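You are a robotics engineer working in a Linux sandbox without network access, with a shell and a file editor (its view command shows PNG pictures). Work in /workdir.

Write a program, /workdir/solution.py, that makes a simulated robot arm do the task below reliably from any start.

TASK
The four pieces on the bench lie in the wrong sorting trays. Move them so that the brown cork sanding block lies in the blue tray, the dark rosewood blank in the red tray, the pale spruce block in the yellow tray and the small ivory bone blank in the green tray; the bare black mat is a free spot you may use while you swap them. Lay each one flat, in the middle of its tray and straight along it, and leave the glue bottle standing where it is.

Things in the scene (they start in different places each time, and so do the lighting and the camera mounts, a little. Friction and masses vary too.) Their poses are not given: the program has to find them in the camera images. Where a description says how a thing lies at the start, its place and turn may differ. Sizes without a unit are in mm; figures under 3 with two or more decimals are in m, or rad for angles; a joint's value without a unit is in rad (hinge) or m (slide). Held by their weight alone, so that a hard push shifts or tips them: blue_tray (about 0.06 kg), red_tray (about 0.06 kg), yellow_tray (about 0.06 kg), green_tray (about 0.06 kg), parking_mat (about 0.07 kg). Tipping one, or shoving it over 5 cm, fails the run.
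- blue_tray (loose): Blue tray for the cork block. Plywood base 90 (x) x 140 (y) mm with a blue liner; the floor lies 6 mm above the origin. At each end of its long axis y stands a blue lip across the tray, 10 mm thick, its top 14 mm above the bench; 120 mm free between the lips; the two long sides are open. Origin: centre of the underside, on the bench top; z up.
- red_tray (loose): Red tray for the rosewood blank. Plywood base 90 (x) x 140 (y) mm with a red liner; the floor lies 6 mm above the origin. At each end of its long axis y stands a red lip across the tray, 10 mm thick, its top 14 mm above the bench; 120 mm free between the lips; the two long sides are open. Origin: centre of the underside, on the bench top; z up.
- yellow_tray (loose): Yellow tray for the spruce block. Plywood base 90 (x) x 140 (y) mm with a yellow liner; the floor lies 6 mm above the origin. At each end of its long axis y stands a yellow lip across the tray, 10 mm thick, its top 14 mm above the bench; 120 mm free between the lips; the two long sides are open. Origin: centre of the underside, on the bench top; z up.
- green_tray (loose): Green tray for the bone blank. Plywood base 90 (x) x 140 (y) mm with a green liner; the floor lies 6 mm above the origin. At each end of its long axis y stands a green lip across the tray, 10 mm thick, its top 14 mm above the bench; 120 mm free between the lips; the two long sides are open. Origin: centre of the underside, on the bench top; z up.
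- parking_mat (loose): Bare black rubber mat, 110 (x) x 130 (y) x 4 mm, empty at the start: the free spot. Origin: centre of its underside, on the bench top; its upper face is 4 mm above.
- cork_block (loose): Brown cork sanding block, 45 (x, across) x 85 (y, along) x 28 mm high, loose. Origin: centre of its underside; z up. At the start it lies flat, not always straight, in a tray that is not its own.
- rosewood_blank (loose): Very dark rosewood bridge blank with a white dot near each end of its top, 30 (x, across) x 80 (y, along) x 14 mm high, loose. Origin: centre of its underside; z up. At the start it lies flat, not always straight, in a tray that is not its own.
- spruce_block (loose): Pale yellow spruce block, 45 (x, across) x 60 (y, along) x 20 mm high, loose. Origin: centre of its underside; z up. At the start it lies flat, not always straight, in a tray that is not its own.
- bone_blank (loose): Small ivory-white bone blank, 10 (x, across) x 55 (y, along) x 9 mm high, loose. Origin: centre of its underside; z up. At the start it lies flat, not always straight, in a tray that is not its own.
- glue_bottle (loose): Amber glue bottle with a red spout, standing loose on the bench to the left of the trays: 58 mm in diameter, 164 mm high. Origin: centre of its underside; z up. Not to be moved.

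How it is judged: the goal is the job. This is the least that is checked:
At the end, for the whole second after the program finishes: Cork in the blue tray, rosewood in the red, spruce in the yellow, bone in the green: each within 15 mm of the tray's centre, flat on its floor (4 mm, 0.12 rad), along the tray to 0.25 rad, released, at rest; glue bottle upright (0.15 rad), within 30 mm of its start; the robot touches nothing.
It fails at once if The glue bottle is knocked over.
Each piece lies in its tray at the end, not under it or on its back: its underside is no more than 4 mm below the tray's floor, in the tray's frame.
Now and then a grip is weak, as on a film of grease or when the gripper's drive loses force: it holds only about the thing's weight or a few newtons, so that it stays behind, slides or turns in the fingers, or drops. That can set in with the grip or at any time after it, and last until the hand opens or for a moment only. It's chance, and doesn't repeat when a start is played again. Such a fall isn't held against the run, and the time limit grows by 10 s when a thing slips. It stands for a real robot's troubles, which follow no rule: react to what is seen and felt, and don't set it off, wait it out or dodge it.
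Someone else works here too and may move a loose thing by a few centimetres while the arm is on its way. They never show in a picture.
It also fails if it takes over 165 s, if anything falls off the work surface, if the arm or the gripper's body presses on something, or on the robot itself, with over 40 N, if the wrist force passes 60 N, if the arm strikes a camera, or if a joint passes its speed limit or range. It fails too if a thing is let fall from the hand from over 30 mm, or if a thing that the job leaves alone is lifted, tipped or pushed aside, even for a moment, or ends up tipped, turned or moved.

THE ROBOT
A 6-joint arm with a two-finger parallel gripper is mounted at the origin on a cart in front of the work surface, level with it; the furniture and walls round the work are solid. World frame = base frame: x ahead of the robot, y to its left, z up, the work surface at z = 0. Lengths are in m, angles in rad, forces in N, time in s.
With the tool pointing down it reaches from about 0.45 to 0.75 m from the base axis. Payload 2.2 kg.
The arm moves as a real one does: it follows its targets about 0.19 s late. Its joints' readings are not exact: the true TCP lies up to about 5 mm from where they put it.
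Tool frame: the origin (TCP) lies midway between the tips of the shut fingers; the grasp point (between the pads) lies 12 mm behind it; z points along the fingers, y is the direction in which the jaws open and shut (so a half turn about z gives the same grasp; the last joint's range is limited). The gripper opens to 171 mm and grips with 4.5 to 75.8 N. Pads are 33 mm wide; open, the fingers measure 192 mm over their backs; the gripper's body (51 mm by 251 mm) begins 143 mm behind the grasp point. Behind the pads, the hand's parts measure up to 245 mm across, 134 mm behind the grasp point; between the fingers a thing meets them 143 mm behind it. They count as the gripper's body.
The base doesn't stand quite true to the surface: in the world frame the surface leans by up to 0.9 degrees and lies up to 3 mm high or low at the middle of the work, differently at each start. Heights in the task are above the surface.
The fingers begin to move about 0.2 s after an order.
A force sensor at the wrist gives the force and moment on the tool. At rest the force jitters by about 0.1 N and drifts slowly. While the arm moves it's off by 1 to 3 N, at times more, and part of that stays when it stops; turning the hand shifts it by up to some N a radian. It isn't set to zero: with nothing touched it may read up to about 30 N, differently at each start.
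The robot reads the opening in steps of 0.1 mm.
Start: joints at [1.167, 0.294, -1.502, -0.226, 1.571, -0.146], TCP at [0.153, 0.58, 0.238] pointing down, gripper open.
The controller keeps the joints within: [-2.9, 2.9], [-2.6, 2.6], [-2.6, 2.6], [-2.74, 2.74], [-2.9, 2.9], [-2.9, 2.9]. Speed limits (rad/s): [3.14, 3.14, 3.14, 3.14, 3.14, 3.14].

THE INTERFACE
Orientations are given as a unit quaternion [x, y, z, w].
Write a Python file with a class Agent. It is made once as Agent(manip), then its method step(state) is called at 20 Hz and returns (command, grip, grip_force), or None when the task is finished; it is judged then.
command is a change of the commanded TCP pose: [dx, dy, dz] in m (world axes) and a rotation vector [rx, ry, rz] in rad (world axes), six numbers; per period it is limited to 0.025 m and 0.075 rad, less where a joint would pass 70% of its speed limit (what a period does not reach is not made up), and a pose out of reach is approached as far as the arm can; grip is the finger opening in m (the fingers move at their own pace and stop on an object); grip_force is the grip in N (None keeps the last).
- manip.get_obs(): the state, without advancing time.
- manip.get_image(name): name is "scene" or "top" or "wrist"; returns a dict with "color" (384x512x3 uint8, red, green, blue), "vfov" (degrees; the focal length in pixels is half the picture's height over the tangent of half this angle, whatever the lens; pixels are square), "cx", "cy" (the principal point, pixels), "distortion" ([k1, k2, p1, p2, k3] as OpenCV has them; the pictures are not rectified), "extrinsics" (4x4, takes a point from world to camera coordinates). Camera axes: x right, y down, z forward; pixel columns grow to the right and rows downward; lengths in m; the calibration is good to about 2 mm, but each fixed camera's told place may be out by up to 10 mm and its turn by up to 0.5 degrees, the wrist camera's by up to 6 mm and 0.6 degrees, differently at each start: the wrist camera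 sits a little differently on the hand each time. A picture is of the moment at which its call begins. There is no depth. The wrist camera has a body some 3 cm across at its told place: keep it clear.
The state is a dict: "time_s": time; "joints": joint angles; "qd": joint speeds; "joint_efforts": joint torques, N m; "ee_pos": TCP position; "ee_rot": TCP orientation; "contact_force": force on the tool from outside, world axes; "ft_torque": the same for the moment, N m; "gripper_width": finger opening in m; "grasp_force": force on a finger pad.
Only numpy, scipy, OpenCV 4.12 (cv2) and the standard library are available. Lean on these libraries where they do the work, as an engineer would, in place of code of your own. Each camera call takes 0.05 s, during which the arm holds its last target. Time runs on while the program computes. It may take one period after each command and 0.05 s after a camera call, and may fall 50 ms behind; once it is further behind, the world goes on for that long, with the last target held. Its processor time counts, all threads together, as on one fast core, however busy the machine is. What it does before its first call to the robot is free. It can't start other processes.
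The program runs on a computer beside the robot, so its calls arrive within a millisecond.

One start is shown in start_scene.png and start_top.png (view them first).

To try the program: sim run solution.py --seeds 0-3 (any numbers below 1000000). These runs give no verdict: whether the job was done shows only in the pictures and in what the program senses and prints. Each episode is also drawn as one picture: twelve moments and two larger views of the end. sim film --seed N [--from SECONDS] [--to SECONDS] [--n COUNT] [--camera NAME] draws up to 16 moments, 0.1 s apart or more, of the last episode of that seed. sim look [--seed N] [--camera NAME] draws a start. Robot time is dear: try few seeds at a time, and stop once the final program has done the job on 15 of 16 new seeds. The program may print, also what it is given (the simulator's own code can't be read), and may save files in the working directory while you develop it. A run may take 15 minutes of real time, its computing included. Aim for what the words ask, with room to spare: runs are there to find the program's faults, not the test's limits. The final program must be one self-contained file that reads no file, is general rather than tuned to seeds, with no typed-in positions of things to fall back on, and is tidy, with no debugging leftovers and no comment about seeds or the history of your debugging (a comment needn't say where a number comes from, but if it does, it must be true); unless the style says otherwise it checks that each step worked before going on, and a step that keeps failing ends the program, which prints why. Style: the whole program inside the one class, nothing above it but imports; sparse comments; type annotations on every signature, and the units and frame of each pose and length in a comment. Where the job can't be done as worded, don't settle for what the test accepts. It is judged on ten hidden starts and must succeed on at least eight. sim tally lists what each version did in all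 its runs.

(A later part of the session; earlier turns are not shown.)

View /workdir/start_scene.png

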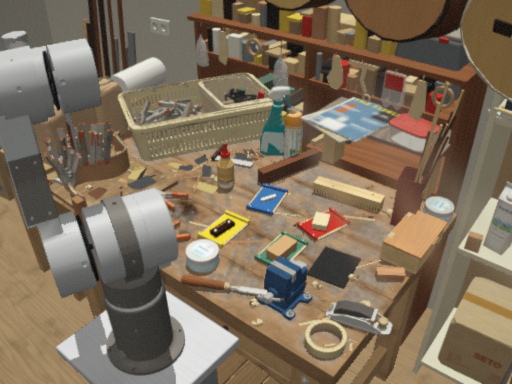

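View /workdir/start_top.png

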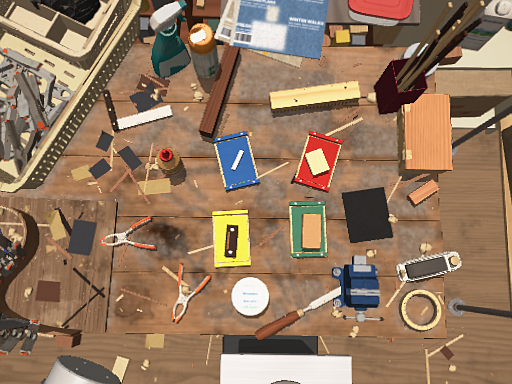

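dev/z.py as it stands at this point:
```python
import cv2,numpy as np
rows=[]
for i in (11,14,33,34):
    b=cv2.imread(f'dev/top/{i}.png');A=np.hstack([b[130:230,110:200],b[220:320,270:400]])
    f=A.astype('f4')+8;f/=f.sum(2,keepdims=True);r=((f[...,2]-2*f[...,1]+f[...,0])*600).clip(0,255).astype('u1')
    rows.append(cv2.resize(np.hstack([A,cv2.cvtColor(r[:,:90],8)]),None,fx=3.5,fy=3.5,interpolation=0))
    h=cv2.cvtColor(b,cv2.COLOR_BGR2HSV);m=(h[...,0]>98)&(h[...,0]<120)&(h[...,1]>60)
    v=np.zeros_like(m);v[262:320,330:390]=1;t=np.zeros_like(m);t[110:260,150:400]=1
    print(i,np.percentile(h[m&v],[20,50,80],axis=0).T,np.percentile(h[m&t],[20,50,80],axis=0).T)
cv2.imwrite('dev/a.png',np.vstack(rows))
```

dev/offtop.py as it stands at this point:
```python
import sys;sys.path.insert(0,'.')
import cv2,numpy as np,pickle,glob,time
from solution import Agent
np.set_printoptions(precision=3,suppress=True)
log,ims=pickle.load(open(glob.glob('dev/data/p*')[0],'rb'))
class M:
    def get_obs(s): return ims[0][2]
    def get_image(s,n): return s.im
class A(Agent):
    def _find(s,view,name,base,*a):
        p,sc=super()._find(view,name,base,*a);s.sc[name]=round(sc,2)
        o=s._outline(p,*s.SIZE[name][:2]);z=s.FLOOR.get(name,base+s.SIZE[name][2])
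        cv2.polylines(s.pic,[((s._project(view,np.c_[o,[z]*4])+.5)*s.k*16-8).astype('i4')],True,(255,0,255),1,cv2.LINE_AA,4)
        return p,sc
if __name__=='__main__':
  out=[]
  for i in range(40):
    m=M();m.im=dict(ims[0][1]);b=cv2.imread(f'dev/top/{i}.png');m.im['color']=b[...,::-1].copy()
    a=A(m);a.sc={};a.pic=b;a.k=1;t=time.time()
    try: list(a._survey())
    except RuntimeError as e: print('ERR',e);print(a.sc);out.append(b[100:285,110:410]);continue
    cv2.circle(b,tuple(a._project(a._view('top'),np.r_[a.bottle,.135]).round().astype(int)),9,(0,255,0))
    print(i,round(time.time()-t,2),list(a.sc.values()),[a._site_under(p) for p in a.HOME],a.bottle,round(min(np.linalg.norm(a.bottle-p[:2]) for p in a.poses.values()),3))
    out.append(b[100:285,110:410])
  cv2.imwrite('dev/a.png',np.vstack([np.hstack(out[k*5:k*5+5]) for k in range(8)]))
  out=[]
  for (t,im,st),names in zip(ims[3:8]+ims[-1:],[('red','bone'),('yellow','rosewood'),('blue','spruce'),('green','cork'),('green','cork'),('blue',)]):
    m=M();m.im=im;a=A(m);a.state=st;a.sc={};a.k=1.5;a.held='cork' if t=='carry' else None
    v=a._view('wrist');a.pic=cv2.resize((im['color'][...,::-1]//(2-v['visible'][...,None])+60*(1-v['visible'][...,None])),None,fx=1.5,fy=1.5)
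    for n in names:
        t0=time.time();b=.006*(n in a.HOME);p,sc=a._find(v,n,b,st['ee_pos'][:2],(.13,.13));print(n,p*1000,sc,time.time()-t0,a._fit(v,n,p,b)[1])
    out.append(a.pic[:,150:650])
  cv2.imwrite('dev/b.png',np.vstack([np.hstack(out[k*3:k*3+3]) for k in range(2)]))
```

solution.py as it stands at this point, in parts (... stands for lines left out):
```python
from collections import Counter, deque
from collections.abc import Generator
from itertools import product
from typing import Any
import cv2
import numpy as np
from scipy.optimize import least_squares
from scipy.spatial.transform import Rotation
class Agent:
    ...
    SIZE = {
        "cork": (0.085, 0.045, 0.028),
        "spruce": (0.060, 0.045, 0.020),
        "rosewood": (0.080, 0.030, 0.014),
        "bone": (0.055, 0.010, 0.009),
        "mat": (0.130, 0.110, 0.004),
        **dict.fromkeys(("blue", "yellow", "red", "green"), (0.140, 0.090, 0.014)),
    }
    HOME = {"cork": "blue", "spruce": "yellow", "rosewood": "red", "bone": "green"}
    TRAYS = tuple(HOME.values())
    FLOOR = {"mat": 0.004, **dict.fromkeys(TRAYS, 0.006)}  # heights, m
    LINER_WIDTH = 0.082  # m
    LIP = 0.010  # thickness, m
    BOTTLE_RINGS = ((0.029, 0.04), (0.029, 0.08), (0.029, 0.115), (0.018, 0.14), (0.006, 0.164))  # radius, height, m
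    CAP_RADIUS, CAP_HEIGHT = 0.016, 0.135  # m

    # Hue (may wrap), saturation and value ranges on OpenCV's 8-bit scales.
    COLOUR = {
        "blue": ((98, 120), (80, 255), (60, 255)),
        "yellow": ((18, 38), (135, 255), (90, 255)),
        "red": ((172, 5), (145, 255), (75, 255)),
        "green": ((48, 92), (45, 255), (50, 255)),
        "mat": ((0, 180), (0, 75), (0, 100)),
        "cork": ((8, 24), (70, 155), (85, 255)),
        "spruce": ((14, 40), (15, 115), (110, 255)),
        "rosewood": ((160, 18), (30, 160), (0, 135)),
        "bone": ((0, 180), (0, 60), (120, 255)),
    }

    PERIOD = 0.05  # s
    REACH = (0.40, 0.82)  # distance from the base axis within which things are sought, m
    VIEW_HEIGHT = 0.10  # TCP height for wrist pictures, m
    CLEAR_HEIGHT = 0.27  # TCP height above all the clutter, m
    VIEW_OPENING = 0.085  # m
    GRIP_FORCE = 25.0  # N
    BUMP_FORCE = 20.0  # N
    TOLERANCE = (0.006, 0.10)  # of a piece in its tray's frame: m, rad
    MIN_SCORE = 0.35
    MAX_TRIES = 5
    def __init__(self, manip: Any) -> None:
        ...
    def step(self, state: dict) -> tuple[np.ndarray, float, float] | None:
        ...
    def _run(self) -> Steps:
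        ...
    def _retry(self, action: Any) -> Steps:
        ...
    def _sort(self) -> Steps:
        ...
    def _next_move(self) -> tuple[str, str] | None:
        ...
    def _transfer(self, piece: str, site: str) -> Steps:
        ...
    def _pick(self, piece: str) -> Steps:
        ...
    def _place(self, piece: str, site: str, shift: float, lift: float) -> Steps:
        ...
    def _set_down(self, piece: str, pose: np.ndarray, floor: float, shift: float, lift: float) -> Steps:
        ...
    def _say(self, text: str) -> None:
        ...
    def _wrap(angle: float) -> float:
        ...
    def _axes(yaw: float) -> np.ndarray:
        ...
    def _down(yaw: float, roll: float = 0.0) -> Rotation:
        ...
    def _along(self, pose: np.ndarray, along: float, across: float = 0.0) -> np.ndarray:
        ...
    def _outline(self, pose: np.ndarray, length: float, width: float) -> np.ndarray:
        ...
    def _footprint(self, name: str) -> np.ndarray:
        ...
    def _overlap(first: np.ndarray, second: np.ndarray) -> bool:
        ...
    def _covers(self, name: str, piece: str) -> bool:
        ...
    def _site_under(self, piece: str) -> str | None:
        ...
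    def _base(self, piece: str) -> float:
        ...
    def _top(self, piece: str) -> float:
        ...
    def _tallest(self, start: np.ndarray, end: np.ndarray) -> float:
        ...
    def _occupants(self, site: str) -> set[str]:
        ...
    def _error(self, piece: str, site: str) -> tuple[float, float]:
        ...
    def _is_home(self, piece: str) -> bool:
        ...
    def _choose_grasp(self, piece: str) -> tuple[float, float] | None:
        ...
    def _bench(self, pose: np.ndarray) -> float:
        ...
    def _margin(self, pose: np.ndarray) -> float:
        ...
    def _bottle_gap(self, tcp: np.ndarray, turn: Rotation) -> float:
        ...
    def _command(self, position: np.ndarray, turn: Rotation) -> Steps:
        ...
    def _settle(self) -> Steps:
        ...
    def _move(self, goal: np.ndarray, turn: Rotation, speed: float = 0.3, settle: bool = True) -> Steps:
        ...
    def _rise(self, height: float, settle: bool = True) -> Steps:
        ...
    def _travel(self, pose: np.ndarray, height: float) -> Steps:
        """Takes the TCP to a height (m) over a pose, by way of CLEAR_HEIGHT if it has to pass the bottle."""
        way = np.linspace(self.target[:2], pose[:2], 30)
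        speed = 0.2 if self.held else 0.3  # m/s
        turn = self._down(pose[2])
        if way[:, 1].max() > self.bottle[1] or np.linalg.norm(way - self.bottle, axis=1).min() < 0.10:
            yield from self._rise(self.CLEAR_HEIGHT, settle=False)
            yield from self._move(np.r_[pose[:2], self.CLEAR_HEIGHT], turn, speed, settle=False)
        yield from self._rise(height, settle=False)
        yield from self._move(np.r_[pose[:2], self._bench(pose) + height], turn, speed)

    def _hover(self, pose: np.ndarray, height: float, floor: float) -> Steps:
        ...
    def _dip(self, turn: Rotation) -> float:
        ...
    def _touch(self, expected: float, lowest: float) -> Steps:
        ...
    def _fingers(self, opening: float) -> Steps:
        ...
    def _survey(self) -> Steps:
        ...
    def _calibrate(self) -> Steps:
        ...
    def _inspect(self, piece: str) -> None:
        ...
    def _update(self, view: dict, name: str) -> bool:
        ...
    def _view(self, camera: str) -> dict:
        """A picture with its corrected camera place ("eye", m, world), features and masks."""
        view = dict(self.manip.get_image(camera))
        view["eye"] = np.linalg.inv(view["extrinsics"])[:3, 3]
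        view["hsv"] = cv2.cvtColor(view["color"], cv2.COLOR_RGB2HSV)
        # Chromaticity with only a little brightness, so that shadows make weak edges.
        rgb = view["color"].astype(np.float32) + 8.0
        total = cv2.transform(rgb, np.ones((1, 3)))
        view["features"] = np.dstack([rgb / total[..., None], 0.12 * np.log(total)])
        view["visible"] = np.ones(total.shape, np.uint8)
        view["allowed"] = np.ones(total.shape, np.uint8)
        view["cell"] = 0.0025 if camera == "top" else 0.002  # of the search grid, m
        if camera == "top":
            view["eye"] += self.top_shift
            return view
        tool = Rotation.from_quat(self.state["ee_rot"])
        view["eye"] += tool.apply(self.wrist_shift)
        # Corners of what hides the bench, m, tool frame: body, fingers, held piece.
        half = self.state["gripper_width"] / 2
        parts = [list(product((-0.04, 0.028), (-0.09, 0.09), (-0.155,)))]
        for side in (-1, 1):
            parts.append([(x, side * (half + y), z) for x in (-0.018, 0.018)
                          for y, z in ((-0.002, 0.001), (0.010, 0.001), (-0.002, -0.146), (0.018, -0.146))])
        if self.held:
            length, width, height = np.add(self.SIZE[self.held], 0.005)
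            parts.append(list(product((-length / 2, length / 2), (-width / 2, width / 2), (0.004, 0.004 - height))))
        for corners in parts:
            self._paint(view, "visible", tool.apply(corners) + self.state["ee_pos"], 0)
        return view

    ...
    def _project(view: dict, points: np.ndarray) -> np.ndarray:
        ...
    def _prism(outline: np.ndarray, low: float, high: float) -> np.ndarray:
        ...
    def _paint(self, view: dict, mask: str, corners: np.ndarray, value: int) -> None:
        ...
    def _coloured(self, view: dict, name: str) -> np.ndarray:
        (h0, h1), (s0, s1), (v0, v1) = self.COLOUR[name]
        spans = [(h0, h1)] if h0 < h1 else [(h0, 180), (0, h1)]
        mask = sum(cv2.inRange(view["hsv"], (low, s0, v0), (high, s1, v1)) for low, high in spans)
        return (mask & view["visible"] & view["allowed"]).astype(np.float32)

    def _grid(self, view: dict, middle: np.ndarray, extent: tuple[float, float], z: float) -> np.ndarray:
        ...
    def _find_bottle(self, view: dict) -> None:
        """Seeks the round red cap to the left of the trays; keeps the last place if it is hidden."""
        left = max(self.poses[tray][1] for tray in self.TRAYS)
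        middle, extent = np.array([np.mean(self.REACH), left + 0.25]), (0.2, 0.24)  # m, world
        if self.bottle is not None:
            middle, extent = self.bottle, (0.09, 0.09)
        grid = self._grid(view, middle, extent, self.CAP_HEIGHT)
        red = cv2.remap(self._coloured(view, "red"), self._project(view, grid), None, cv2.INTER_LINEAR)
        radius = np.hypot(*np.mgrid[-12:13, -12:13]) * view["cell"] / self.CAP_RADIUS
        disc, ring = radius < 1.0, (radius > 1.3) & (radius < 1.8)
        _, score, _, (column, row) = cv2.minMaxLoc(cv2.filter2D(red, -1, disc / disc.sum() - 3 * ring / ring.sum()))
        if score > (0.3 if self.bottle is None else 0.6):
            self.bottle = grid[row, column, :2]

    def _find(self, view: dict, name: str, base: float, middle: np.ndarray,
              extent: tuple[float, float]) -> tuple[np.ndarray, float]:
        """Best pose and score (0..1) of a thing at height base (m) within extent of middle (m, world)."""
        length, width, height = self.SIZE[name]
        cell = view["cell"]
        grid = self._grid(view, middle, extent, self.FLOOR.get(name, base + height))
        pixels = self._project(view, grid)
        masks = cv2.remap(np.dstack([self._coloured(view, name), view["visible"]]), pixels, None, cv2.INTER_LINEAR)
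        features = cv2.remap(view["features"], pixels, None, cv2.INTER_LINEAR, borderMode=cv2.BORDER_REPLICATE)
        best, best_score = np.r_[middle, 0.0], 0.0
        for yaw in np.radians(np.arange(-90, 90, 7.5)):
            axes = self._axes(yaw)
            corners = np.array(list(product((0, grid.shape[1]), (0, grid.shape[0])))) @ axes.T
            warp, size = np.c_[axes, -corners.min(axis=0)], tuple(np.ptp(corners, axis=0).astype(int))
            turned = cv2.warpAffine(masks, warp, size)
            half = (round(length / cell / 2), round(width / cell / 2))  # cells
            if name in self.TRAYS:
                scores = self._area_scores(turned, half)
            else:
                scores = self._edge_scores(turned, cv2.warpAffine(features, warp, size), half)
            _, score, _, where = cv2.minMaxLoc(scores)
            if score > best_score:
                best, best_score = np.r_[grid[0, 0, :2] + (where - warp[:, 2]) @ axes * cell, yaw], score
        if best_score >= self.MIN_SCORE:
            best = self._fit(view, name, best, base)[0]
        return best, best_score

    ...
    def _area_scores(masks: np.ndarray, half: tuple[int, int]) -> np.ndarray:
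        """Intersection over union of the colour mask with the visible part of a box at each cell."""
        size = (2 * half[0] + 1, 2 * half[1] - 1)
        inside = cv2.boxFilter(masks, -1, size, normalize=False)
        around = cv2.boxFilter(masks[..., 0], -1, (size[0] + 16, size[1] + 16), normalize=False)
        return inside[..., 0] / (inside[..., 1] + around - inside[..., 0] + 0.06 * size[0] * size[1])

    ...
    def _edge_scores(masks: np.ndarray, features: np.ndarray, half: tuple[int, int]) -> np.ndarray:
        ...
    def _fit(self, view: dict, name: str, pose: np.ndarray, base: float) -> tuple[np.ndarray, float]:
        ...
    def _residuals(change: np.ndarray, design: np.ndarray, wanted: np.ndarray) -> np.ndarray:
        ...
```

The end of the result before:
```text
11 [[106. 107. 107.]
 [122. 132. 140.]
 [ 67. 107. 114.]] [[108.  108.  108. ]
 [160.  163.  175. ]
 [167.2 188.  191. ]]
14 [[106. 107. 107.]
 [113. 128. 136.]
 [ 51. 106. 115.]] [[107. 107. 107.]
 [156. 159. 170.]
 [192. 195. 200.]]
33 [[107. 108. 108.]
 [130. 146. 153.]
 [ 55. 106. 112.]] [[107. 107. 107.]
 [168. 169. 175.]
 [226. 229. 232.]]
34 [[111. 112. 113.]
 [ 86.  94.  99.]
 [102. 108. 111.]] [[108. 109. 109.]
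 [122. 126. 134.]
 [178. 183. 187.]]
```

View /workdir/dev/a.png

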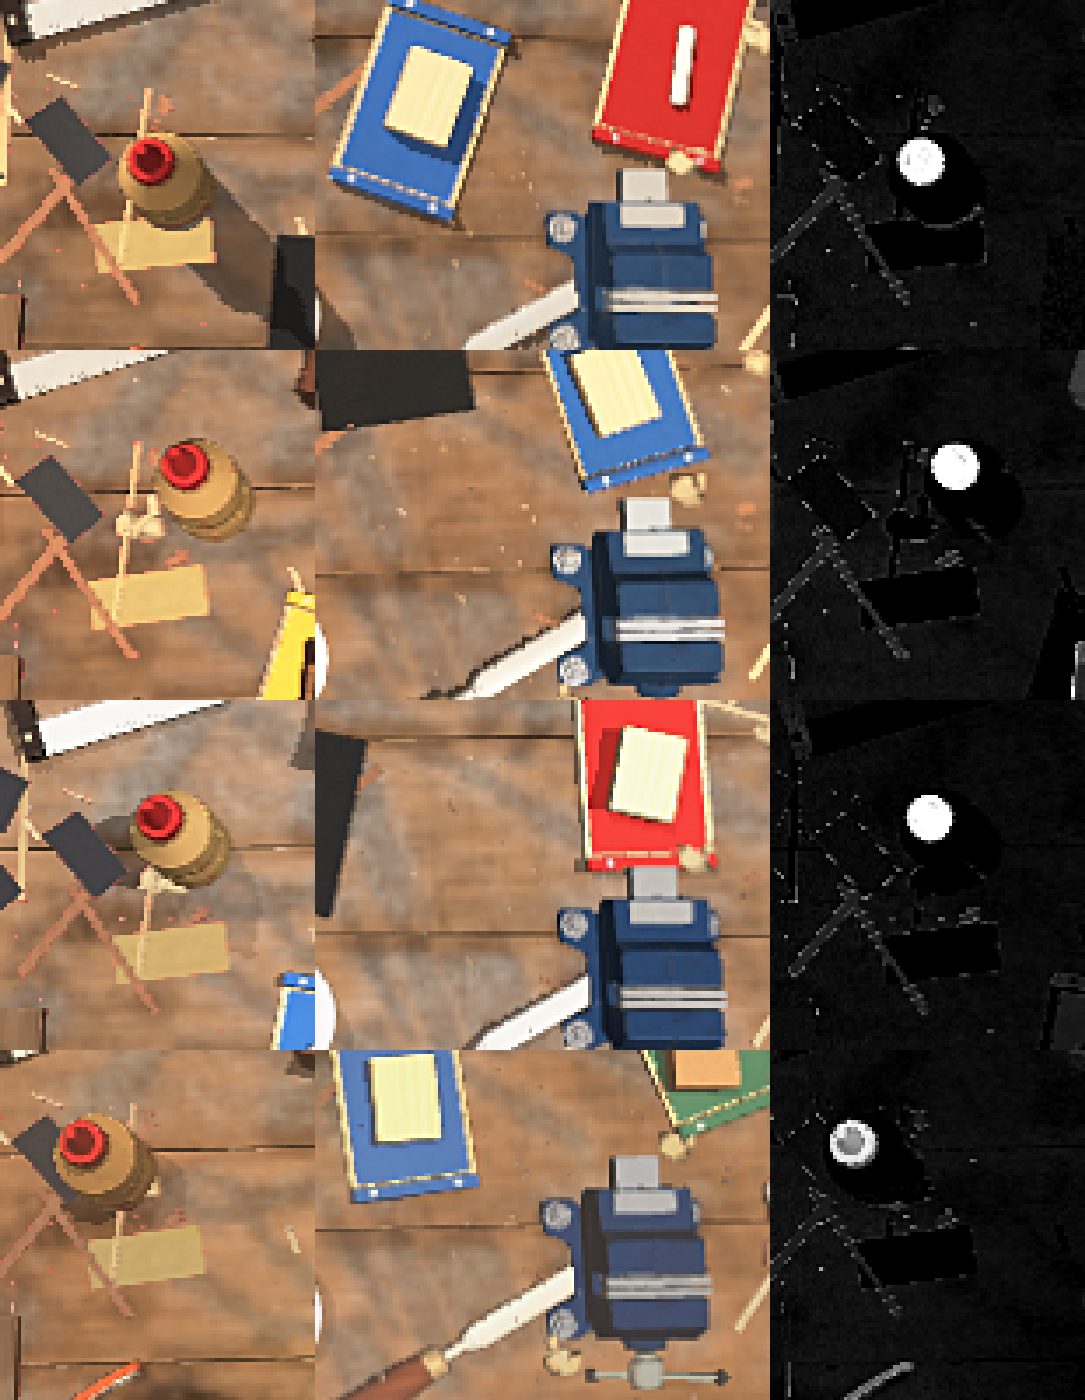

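```bash
cd /workdir; cat > dev/ed.py <<'E'
def edit(*pairs):
    s=open('/workdir/solution.py').read()
    for a,b in pairs:
        assert s.count(a)==1,(s.count(a),a)
        s=s.replace(a,b)
    open('/workdir/solution.py','w').write(s)
E
cd dev; python3 - <<'E'
from ed import edit
edit(('"mat": ((0, 180), (0, 75), (0, 100))','"mat": ((0, 180), (0, 125), (0, 105))'),
('''        left = max(self.poses[tray][1] for tray in self.TRAYS)
        middle, extent = np.array([np.mean(self.REACH), left + 0.25]), (0.2, 0.24)  # m, world''',
'''        trays_y = np.mean([self.poses[tray][1] for tray in self.TRAYS])
        middle, extent = np.array([np.mean(self.REACH), trays_y + 0.3]), (0.2, 0.3)  # m, world'''),
('''        """Intersection over union of the colour mask with the visible part of a box at each cell."""
        size = (2 * half[0] + 1, 2 * half[1] - 1)
        inside = cv2.boxFilter(masks, -1, size, normalize=False)
        around = cv2.boxFilter(masks[..., 0], -1, (size[0] + 16, size[1] + 16), normalize=False)
        return inside[..., 0] / (inside[..., 1] + around - inside[..., 0] + 0.06 * size[0] * size[1])
''','''        """Colour inside a box at each cell, less the colour around it and a little for what it lacks."""
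        size = (2 * half[0] + 1, 2 * half[1] - 1)
        inside, visible = cv2.split(cv2.boxFilter(masks, -1, size, normalize=False))
        around = cv2.boxFilter(masks[..., 0], -1, (size[0] + 16, size[1] + 16), normalize=False) - inside
        return (inside - around - 0.1 * (visible - inside)) / (0.25 * size[0] * size[1])
'''),
('''        return (mask & view["visible"] & view["allowed"]).astype(np.float32)
''','''        mask = (mask & view["visible"] & view["allowed"]).astype(np.float32)
        if name == "blue":  # the vise is blue too, but darker
            mask *= np.clip((view["hsv"][..., 2] / np.float32(170)) ** 2, view["shade_weight"], 1.0)
        return mask
'''),
('''        if camera == "top":
            view["eye"] +=''','''        view["shade_weight"] = 0.2 if camera == "top" else 1.0  # the hand shades what the wrist camera sees
        if camera == "top":
            view["eye"] +='''),
('Best pose and score (0..1) of','Best pose and score of'),
('''if way[:, 1].max() > self.bottle[1] or np.linalg.norm(way - self.bottle, axis=1).min() < 0.10:''',
'''if min(np.linalg.norm(way - spot, axis=1).min() for spot in (self.bottle, self.aside)) < 0.095:'''),
('by way of CLEAR_HEIGHT if it has to pass the bottle','by way of CLEAR_HEIGHT past the bottle or the clutter'),
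)
E
cd ..; sed -i 's/range(40)/range(100)/; s/out\[k\*5:k\*5+5\]) for k in range(8)/out[k*5:k*5+5]) for k in range(12,20)/' dev/offtop.py; python3 dev/offtop.py | tr -d "'"
```

View /workdir/dev/a.png

```text
0 1.11 [0.72, 3.13, 2.54, 2.29, 1.82, 0.86, 0.89, 0.63, 0.83] [green, red, yellow, blue] [0.588 0.344] 0.18
1 1.08 [0.59, 3.01, 1.83, 2.17, 2.44, 0.7, 0.86, 0.66, 0.86] [yellow, red, green, blue] [0.598 0.381] 0.154
2 1.14 [0.8, 2.83, 1.8, 2.25, 2.37, 0.68, 0.88, 0.54, 0.87] [yellow, red, green, blue] [0.65 0.34] 0.122
3 1.14 [0.71, 3.14, 2.53, 2.19, 1.87, 0.8, 0.89, 0.59, 0.81] [green, red, yellow, blue] [0.62  0.397] 0.109
4 1.17 [0.8, 2.31, 1.96, 3.1, 2.49, 0.79, 0.84, 0.66, 0.89] [yellow, blue, green, red] [0.64 0.32] 0.156
5 1.11 [0.74, 2.21, 1.96, 3.13, 2.47, 0.72, 0.86, 0.66, 0.87] [yellow, blue, green, red] [0.623 0.354] 0.233
6 1.07 [0.74, 1.97, 1.91, 3.12, 2.42, 0.71, 0.84, 0.69, 0.87] [yellow, blue, green, red] [0.673 0.317] 0.151
7 1.04 [0.63, 2.23, 1.9, 3.16, 2.43, 0.67, 0.86, 0.69, 0.88] [yellow, blue, green, red] [0.618 0.329] 0.161
8 1.05 [0.75, 2.95, 2.56, 2.23, 1.68, 0.81, 0.9, 0.62, 0.87] [green, red, yellow, blue] [0.635 0.343] 0.154
9 1.04 [0.6, 2.19, 2.41, 3.05, 1.74, 0.83, 0.87, 0.66, 0.88] [green, blue, yellow, red] [0.643 0.31 ] 0.176
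10 1.05 [0.75, 2.15, 2.48, 3.13, 1.73, 0.79, 0.84, 0.59, 0.86] [green, blue, yellow, red] [0.645 0.364] 0.172
11 1.05 [0.64, 2.0, 2.01, 3.12, 2.42, 0.65, 0.87, 0.54, 0.82] [yellow, blue, green, red] [0.59  0.325] 0.156
12 1.07 [0.81, 2.23, 1.82, 3.04, 2.44, 0.71, 0.86, 0.59, 0.89] [yellow, blue, green, red] [0.638 0.336] 0.166
13 1.18 [0.63, 2.17, 2.55, 3.14, 1.71, 0.69, 0.82, 0.61, 0.89] [green, blue, yellow, red] [0.653 0.389] 0.121
14 1.22 [0.77, 2.18, 2.61, 3.17, 1.69, 0.75, 0.84, 0.65, 0.87] [green, blue, yellow, red] [0.62  0.302] 0.158
15 1.15 [0.58, 2.15, 2.5, 3.13, 1.85, 0.83, 0.85, 0.62, 0.87] [green, blue, yellow, red] [0.625 0.355] 0.24
16 1.21 [0.78, 3.09, 2.59, 2.21, 1.55, 0.84, 0.88, 0.64, 0.85] [green, red, yellow, blue] [0.635 0.3  ] 0.165
17 1.21 [0.43, 2.47, 1.73, 2.2, 2.41, 0.72, 0.86, 0.65, 0.86] [yellow, red, green, blue] [0.615 0.368] 0.159
18 1.13 [0.75, 2.43, 1.99, 2.25, 2.46, 0.72, 0.87, 0.67, 0.85] [yellow, red, green, blue] [0.605 0.328] 0.124
19 1.13 [0.71, 2.13, 2.53, 3.06, 1.74, 0.84, 0.85, 0.62, 0.88] [green, blue, yellow, red] [0.56  0.383] 0.111
20 1.1 [0.56, 2.65, 2.32, 2.17, 1.66, 0.85, 0.88, 0.56, 0.85] [green, red, yellow, blue] [0.65  0.355] 0.268
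21 1.06 [0.71, 2.09, 2.48, 3.03, 1.82, 0.84, 0.85, 0.64, 0.89] [green, blue, yellow, red] [0.62  0.326] 0.192
22 1.07 [0.61, 2.17, 1.86, 3.02, 2.39, 0.74, 0.88, 0.62, 0.87] [yellow, blue, green, red] [0.6   0.324] 0.14
23 1.08 [0.79, 2.52, 1.8, 2.29, 2.46, 0.68, 0.89, 0.42, 0.83] [yellow, red, green, blue] [0.63  0.346] 0.143
24 1.06 [0.75, 2.27, 2.52, 3.1, 1.8, 0.82, 0.86, 0.69, 0.89] [green, blue, yellow, red] [0.635 0.279] 0.154
25 0.99 [0.59, 1.62, 2.53, 3.12, 1.47, 0.71, 0.83, 0.62, 0.87] [green, blue, yellow, red] [0.625 0.377] 0.179
26 1.04 [0.56, 2.23, 1.88, 3.11, 2.42, 0.68, 0.87, 0.71, 0.88] [yellow, blue, green, red] [0.588 0.382] 0.129
27 1.05 [0.71, 2.96, 1.78, 2.33, 2.46, 0.73, 0.9, 0.64, 0.85] [yellow, red, green, blue] [0.668 0.317] 0.167
28 1.14 [0.77, 2.18, 2.58, 3.04, 1.83, 0.82, 0.89, 0.7, 0.89] [green, blue, yellow, red] [0.575 0.404] 0.145
29 1.18 [0.68, 2.17, 2.21, 3.1, 1.68, 0.8, 0.86, 0.7, 0.87] [green, blue, yellow, red] [0.575 0.333] 0.162
30 1.2 [0.73, 2.97, 1.89, 2.22, 2.48, 0.78, 0.91, 0.66, 0.86] [yellow, red, green, blue] [0.613 0.358] 0.135
31 1.1 [0.72, 2.95, 2.54, 2.3, 1.8, 0.78, 0.9, 0.64, 0.85] [green, red, yellow, blue] [0.678 0.324] 0.179
32 1.11 [0.81, 2.24, 2.04, 3.05, 2.48, 0.74, 0.86, 0.65, 0.87] [yellow, blue, green, red] [0.648 0.38 ] 0.218
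33 1.07 [0.8, 3.05, 2.53, 2.18, 1.77, 0.78, 0.87, 0.65, 0.87] [green, red, yellow, blue] [0.62  0.319] 0.195
34 1.05 [0.35, 2.11, 2.6, 3.09, 1.43, 0.81, 0.84, 0.62, 0.89] [green, blue, yellow, red] [0.638 0.371] 0.247
35 1.06 [0.77, 2.02, 1.94, 3.11, 2.36, 0.74, 0.84, 0.62, 0.85] [yellow, blue, green, red] [0.66  0.386] 0.127
36 1.04 [0.6, 3.01, 2.66, 2.29, 1.75, 0.84, 0.88, 0.66, 0.82] [green, red, yellow, blue] [0.643 0.324] 0.141
37 1.01 [0.64, 2.19, 1.94, 3.06, 2.52, 0.75, 0.89, 0.66, 0.86] [yellow, blue, green, red] [0.638 0.343] 0.138
38 1.05 [0.68, 3.15, 2.56, 2.24, 1.83, 0.75, 0.88, 0.68, 0.82] [green, red, yellow, blue] [0.628 0.308] 0.162
39 1.03 [0.76, 2.25, 2.63, 3.07, 1.82, 0.77, 0.84, 0.69, 0.89] [green, blue, yellow, red] [0.65  0.352] 0.298
40 1.0 [0.56, 3.08, 2.52, 2.32, 1.75, 0.81, 0.89, 0.63, 0.85] [green, red, yellow, blue] [0.628 0.283] 0.157
ERR cannot see rosewood
{mat: 0.64, blue: 2.98, yellow: 2.47, red: 2.28, green: 1.59, cork: 0.78, spruce: 0.89, rosewood: 0.11}
42 1.01 [0.57, 2.05, 1.96, 3.19, 2.4, 0.7, 0.87, 0.71, 0.83] [yellow, blue, green, red] [0.655 0.397] 0.142
43 0.95 [0.8, 2.12, 1.98, 3.1, 2.51, 0.69, 0.86, 0.68, 0.87] [yellow, blue, green, red] [0.605 0.333] 0.163
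44 1.03 [0.78, 2.08, 2.46, 3.08, 1.72, 0.81, 0.85, 0.65, 0.87] [green, blue, yellow, red] [0.603 0.369] 0.13
45 1.05 [0.7, 2.52, 2.69, 2.23, 1.68, 0.76, 0.9, 0.64, 0.84] [green, red, yellow, blue] [0.613 0.331] 0.189
46 1.04 [0.54, 3.06, 1.97, 2.22, 2.46, 0.79, 0.88, 0.69, 0.84] [yellow, red, green, blue] [0.61 0.29] 0.132
47 1.05 [0.65, 3.12, 1.86, 2.3, 2.5, 0.64, 0.88, 0.71, 0.87] [yellow, red, green, blue] [0.643 0.39 ] 0.132
48 1.02 [0.63, 2.91, 2.52, 2.21, 1.7, 0.82, 0.88, 0.63, 0.85] [green, red, yellow, blue] [0.618 0.355] 0.196
49 1.02 [0.6, 2.11, 2.63, 3.13, 1.88, 0.83, 0.88, 0.67, 0.84] [green, blue, yellow, red] [0.65  0.354] 0.218
50 1.04 [0.74, 2.96, 1.77, 2.23, 2.37, 0.72, 0.85, 0.67, 0.87] [yellow, red, green, blue] [0.678 0.328] 0.215
51 1.03 [0.61, 2.22, 1.93, 3.09, 2.54, 0.66, 0.87, 0.6, 0.88] [yellow, blue, green, red] [0.673 0.357] 0.144
52 1.04 [0.79, 2.57, 2.65, 2.1, 1.73, 0.76, 0.89, 0.58, 0.85] [green, red, yellow, blue] [0.645 0.394] 0.118
53 1.03 [0.6, 2.13, 1.96, 3.16, 2.47, 0.71, 0.86, 0.68, 0.89] [yellow, blue, green, red] [0.64  0.321] 0.154
54 1.13 [0.63, 2.18, 1.98, 3.11, 2.46, 0.7, 0.85, 0.63, 0.88] [yellow, blue, green, red] [0.635 0.386] 0.115
55 1.14 [0.56, 2.13, 1.86, 3.06, 2.43, 0.73, 0.87, 0.69, 0.86] [yellow, blue, green, red] [0.645 0.417] 0.151
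56 1.08 [0.76, 2.05, 2.6, 3.1, 1.76, 0.83, 0.89, 0.69, 0.87] [green, blue, yellow, red] [0.638 0.385] 0.177
57 1.06 [0.56, 3.13, 1.99, 2.35, 2.54, 0.71, 0.86, 0.66, 0.85] [yellow, red, green, blue] [0.615 0.448] 0.184
58 1.07 [0.47, 1.7, 2.54, 3.11, 1.51, 0.77, 0.86, 0.71, 0.89] [green, blue, yellow, red] [0.618 0.325] 0.178
59 1.13 [0.69, 2.16, 2.57, 3.0, 1.84, 0.81, 0.86, 0.63, 0.85] [green, blue, yellow, red] [0.638 0.309] 0.165
60 1.19 [0.42, 1.57, 1.92, 3.09, 2.45, 0.72, 0.85, 0.63, 0.84] [yellow, blue, green, red] [0.633 0.348] 0.178
61 1.17 [0.69, 2.26, 1.92, 3.07, 2.52, 0.7, 0.85, 0.7, 0.83] [yellow, blue, green, red] [0.618 0.373] 0.19
62 1.28 [0.71, 3.15, 2.56, 2.32, 1.87, 0.8, 0.89, 0.6, 0.84] [green, red, yellow, blue] [0.635 0.288] 0.182
63 1.08 [0.59, 2.06, 2.55, 3.1, 1.81, 0.83, 0.85, 0.63, 0.88] [green, blue, yellow, red] [0.608 0.316] 0.177
64 1.24 [0.75, 2.26, 1.9, 3.07, 2.61, 0.67, 0.84, 0.55, 0.91] [yellow, blue, green, red] [0.648 0.321] 0.215
65 1.29 [0.82, 1.99, 1.86, 3.17, 2.44, 0.72, 0.9, 0.65, 0.83] [yellow, blue, green, red] [0.598 0.335] 0.122
66 1.35 [0.61, 2.96, 2.61, 2.27, 1.66, 0.78, 0.89, 0.64, 0.87] [green, red, yellow, blue] [0.63  0.279] 0.135
67 1.37 [0.75, 2.8, 2.57, 2.21, 1.7, 0.83, 0.87, 0.58, 0.84] [green, red, yellow, blue] [0.615 0.336] 0.15
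68 1.5 [0.64, 1.75, 1.85, 3.06, 2.42, 0.67, 0.8, 0.69, 0.85] [yellow, blue, green, red] [0.573 0.314] 0.131
69 1.51 [0.68, 2.2, 1.95, 3.06, 2.4, 0.73, 0.87, 0.67, 0.86] [yellow, blue, green, red] [0.585 0.35 ] 0.212
70 1.36 [0.67, 2.46, 2.02, 2.26, 2.46, 0.61, 0.86, 0.72, 0.87] [yellow, red, green, blue] [0.65  0.368] 0.187
71 1.32 [0.51, 2.45, 2.03, 2.15, 2.25, 0.69, 0.84, 0.61, 0.76] [yellow, red, green, blue] [0.71  0.331] 0.219
72 1.36 [0.53, 2.79, 1.9, 2.27, 2.45, 0.7, 0.87, 0.71, 0.79] [yellow, red, green, blue] [0.683 0.334] 0.154
73 1.41 [0.79, 2.12, 2.57, 3.11, 1.78, 0.84, 0.89, 0.66, 0.87] [green, blue, yellow, red] [0.623 0.379] 0.234
74 1.4 [0.54, 1.92, 1.92, 3.14, 2.37, 0.64, 0.83, 0.53, 0.84] [yellow, blue, green, red] [0.663 0.408] 0.123
75 1.49 [0.53, 2.98, 1.67, 2.29, 2.37, 0.71, 0.9, 0.55, 0.85] [yellow, red, green, blue] [0.62  0.306] 0.177
76 1.5 [0.65, 2.91, 1.94, 2.25, 2.53, 0.73, 0.9, 0.63, 0.82] [yellow, red, green, blue] [0.653 0.302] 0.119
77 1.57 [0.65, 1.82, 1.8, 3.07, 2.36, 0.71, 0.83, 0.48, 0.81] [yellow, blue, green, red] [0.665 0.343] 0.132
78 1.48 [0.81, 2.2, 2.51, 3.12, 1.85, 0.86, 0.85, 0.64, 0.88] [green, blue, yellow, red] [0.593 0.337] 0.188
ERR cannot see mat
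{mat: 0.34}
80 1.55 [0.74, 2.08, 2.59, 3.08, 1.84, 0.84, 0.8, 0.64, 0.88] [green, blue, yellow, red] [0.61  0.337] 0.234
81 1.47 [0.67, 2.1, 2.64, 3.03, 1.58, 0.8, 0.83, 0.66, 0.89] [green, blue, yellow, red] [0.638 0.336] 0.162
82 1.46 [0.72, 3.02, 2.59, 2.3, 1.95, 0.83, 0.88, 0.65, 0.88] [green, red, yellow, blue] [0.61  0.369] 0.16
83 1.53 [0.7, 2.23, 1.9, 3.13, 2.4, 0.65, 0.87, 0.65, 0.91] [yellow, blue, green, red] [0.655 0.354] 0.181
84 1.48 [0.61, 3.06, 2.65, 2.24, 1.79, 0.83, 0.88, 0.69, 0.83] [green, red, yellow, blue] [0.6   0.314] 0.195
85 1.52 [0.7, 2.1, 1.86, 3.07, 2.46, 0.69, 0.86, 0.61, 0.89] [yellow, blue, green, red] [0.668 0.285] 0.164
86 1.51 [0.58, 1.92, 1.83, 3.11, 2.43, 0.64, 0.8, 0.66, 0.82] [yellow, blue, green, red] [0.623 0.29 ] 0.137
87 1.45 [0.58, 2.2, 2.71, 2.17, 1.77, 0.77, 0.91, 0.63, 0.79] [green, red, yellow, blue] [0.643 0.31 ] 0.131
88 1.4 [0.82, 2.88, 2.0, 2.25, 2.46, 0.75, 0.88, 0.67, 0.82] [yellow, red, green, blue] [0.623 0.361] 0.124
89 1.37 [0.82, 3.05, 2.58, 2.29, 1.9, 0.83, 0.9, 0.62, 0.86] [green, red, yellow, blue] [0.603 0.342] 0.158
90 1.3 [0.41, 2.07, 1.63, 3.16, 2.41, 0.59, 0.83, 0.56, 0.63] [yellow, blue, green, red] [0.618 0.305] 0.176
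91 1.34 [0.74, 2.22, 1.8, 3.17, 2.52, 0.79, 0.87, 0.62, 0.88] [yellow, blue, green, red] [0.645 0.367] 0.151
92 1.35 [0.63, 2.96, 1.78, 2.21, 2.41, 0.71, 0.87, 0.67, 0.86] [yellow, red, green, blue] [0.69 0.34] 0.247
93 1.35 [0.59, 2.2, 2.56, 3.1, 1.79, 0.83, 0.86, 0.65, 0.87] [green, blue, yellow, red] [0.643 0.361] 0.225
94 1.32 [0.72, 2.8, 2.55, 2.28, 1.85, 0.84, 0.9, 0.59, 0.86] [green, red, yellow, blue] [0.693 0.311] 0.203
95 1.21 [0.57, 3.1, 1.95, 2.28, 2.58, 0.67, 0.88, 0.62, 0.86] [yellow, red, green, blue] [0.593 0.333] 0.201
96 1.34 [0.63, 2.99, 2.53, 2.28, 1.74, 0.76, 0.88, 0.61, 0.82] [green, red, yellow, blue] [0.63  0.365] 0.215
97 1.46 [0.59, 1.92, 1.94, 3.13, 2.47, 0.68, 0.81, 0.63, 0.9] [yellow, blue, green, red] [0.588 0.378] 0.109
98 1.45 [0.59, 2.22, 2.52, 3.11, 1.8, 0.81, 0.86, 0.63, 0.82] [green, blue, yellow, red] [0.603 0.289] 0.126
99 1.33 [0.75, 2.89, 2.59, 2.28, 1.8, 0.84, 0.87, 0.65, 0.82] [green, red, yellow, blue] [0.633 0.324] 0.168
red [576.094 264.373  28.497] 3.248926877975464 0.018512964248657227 1.0045909640877824
bone [576.268 266.635 106.26 ] 0.8681991100311279 0.030492067337036133 1.0139428572967528
yellow [695.546 122.999 -45.578] 2.527714252471924 0.01745748519897461 1.0118164979555875
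rosewood [691.128 122.974  88.149] 0.6514110565185547 0.030919551849365234 0.9866079236919619
blue [ 639.727  -43.972 -309.5  ] 2.157177209854126 0.017185688018798828 0.9987951164466419
spruce [ 642.901  -50.117 -300.39 ] 0.8605719804763794 0.03081679344177246 1.0161524157391348
green [ 517.55  -177.692   84.117] 1.6077008247375488 0.01761031150817871 0.9945962408806603
cork [ 518.74  -172.043  -57.333] 0.697411060333252 0.03158116340637207 1.0004142427257032
green [ 516.91  -177.498   83.154] 0.9179300665855408 0.017670631408691406 0.9965390478980337
cork [ 518.824 -172.566  -49.259] 0.6260332465171814 0.03334212303161621 1.004502124852505
blue [ 639.212  -43.696 -311.895] 0.7314184308052063 0.01944708824157715 1.0025755686055382
```

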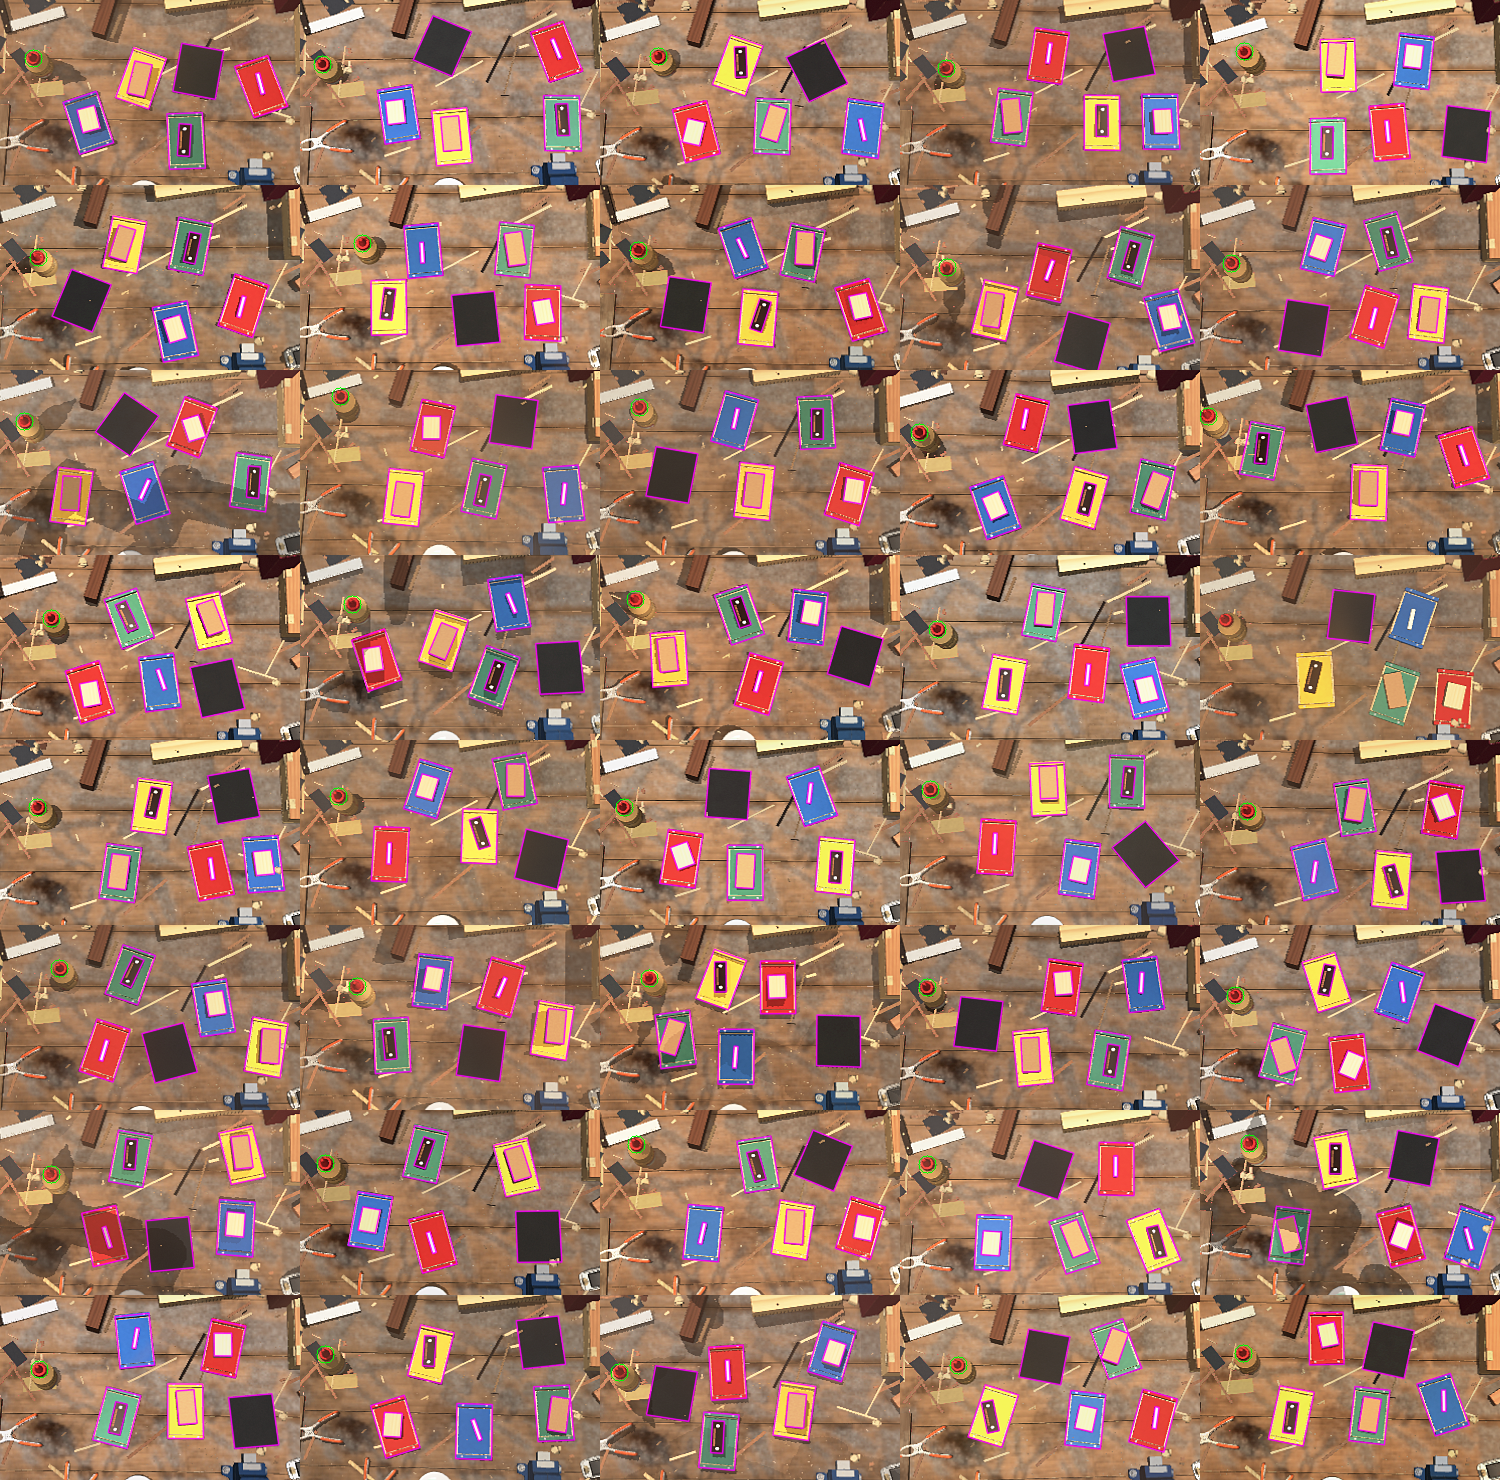

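```bash
cd /workdir; cat > dev/z.py <<'E'
import sys;sys.path[:0]=['.','dev']
from offtop import *
A.COLOUR=dict(A.COLOUR,rosewood=((0,180),(0,255),(0,150)));A.MIN_SCORE=.2
S={}
for i in range(100):
    m=M();m.im=dict(ims[0][1]);b=cv2.imread(f'dev/top/{i}.png');m.im['color']=b[...,::-1].copy()
    a=A(m);a.sc={};a.pic=b;a.k=1;list(a._survey());v=a._view('top')
    for n in ['cork','spruce','rosewood','bone','mat','yellow','red','green','blue']:
        v['allowed'][:]=0;l,w,h=a.SIZE[n]
        if n in a.TRAYS: a._paint(v,'allowed',a._prism(a._outline(a._along(a.poses[n],-.05),.004,.06),.006,.006),1)
        else: a._paint(v,'allowed',a._prism(a._outline(a.poses[n],l*.8,w*.6-.004),h+.006,h+.006),1)
        x=v['hsv'][v['allowed']>0].astype(int);x[:,0]=(x[:,0]+40)%180-40
        S.setdefault(n,[]).append(np.median(x,0))
        if i in(41,23) and n=='rosewood':print(i,S[n][-1])
for n in S:print(n,np.percentile(S[n],[0,5,50,95,100],axis=0).T.round().tolist())
E
python3 dev/z.py
```

```text
23 [  8. 146.  48.]
41 [ 12. 138. 151.]
cork [[14.0, 14.0, 16.0, 18.0, 20.0], [106.0, 114.0, 126.0, 134.0, 142.0], [171.0, 225.0, 238.0, 248.0, 251.0]]
spruce [[22.0, 23.0, 26.0, 30.0, 30.0], [30.0, 39.0, 66.0, 82.0, 91.0], [232.0, 241.0, 251.0, 254.0, 254.0]]
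rosewood [[7.0, 8.0, 9.0, 14.0, 16.0], [67.0, 78.0, 108.0, 144.0, 148.0], [47.0, 52.0, 82.0, 119.0, 151.0]]
bone [[0.0, 0.0, 30.0, 95.0, 100.0], [0.0, 0.0, 5.0, 20.0, 56.0], [215.0, 248.0, 255.0, 255.0, 255.0]]
mat [[6.0, 9.0, 14.0, 23.0, 60.0], [5.0, 16.0, 42.0, 78.0, 89.0], [41.0, 44.0, 52.0, 72.0, 85.0]]
yellow [[17.0, 20.0, 28.0, 30.0, 30.0], [154.0, 160.0, 169.0, 180.0, 190.0], [122.0, 204.0, 250.0, 255.0, 255.0]]
red [[1.0, 1.0, 1.0, 2.0, 4.0], [181.0, 190.0, 196.0, 203.0, 204.0], [167.0, 216.0, 232.0, 249.0, 252.0]]
green [[54.0, 64.0, 69.0, 74.0, 75.0], [67.0, 76.0, 95.0, 107.0, 112.0], [80.0, 117.0, 159.0, 196.0, 220.0]]
blue [[106.0, 106.0, 108.0, 110.0, 110.0], [100.0, 131.0, 158.0, 169.0, 172.0], [110.0, 160.0, 192.0, 225.0, 230.0]]
```

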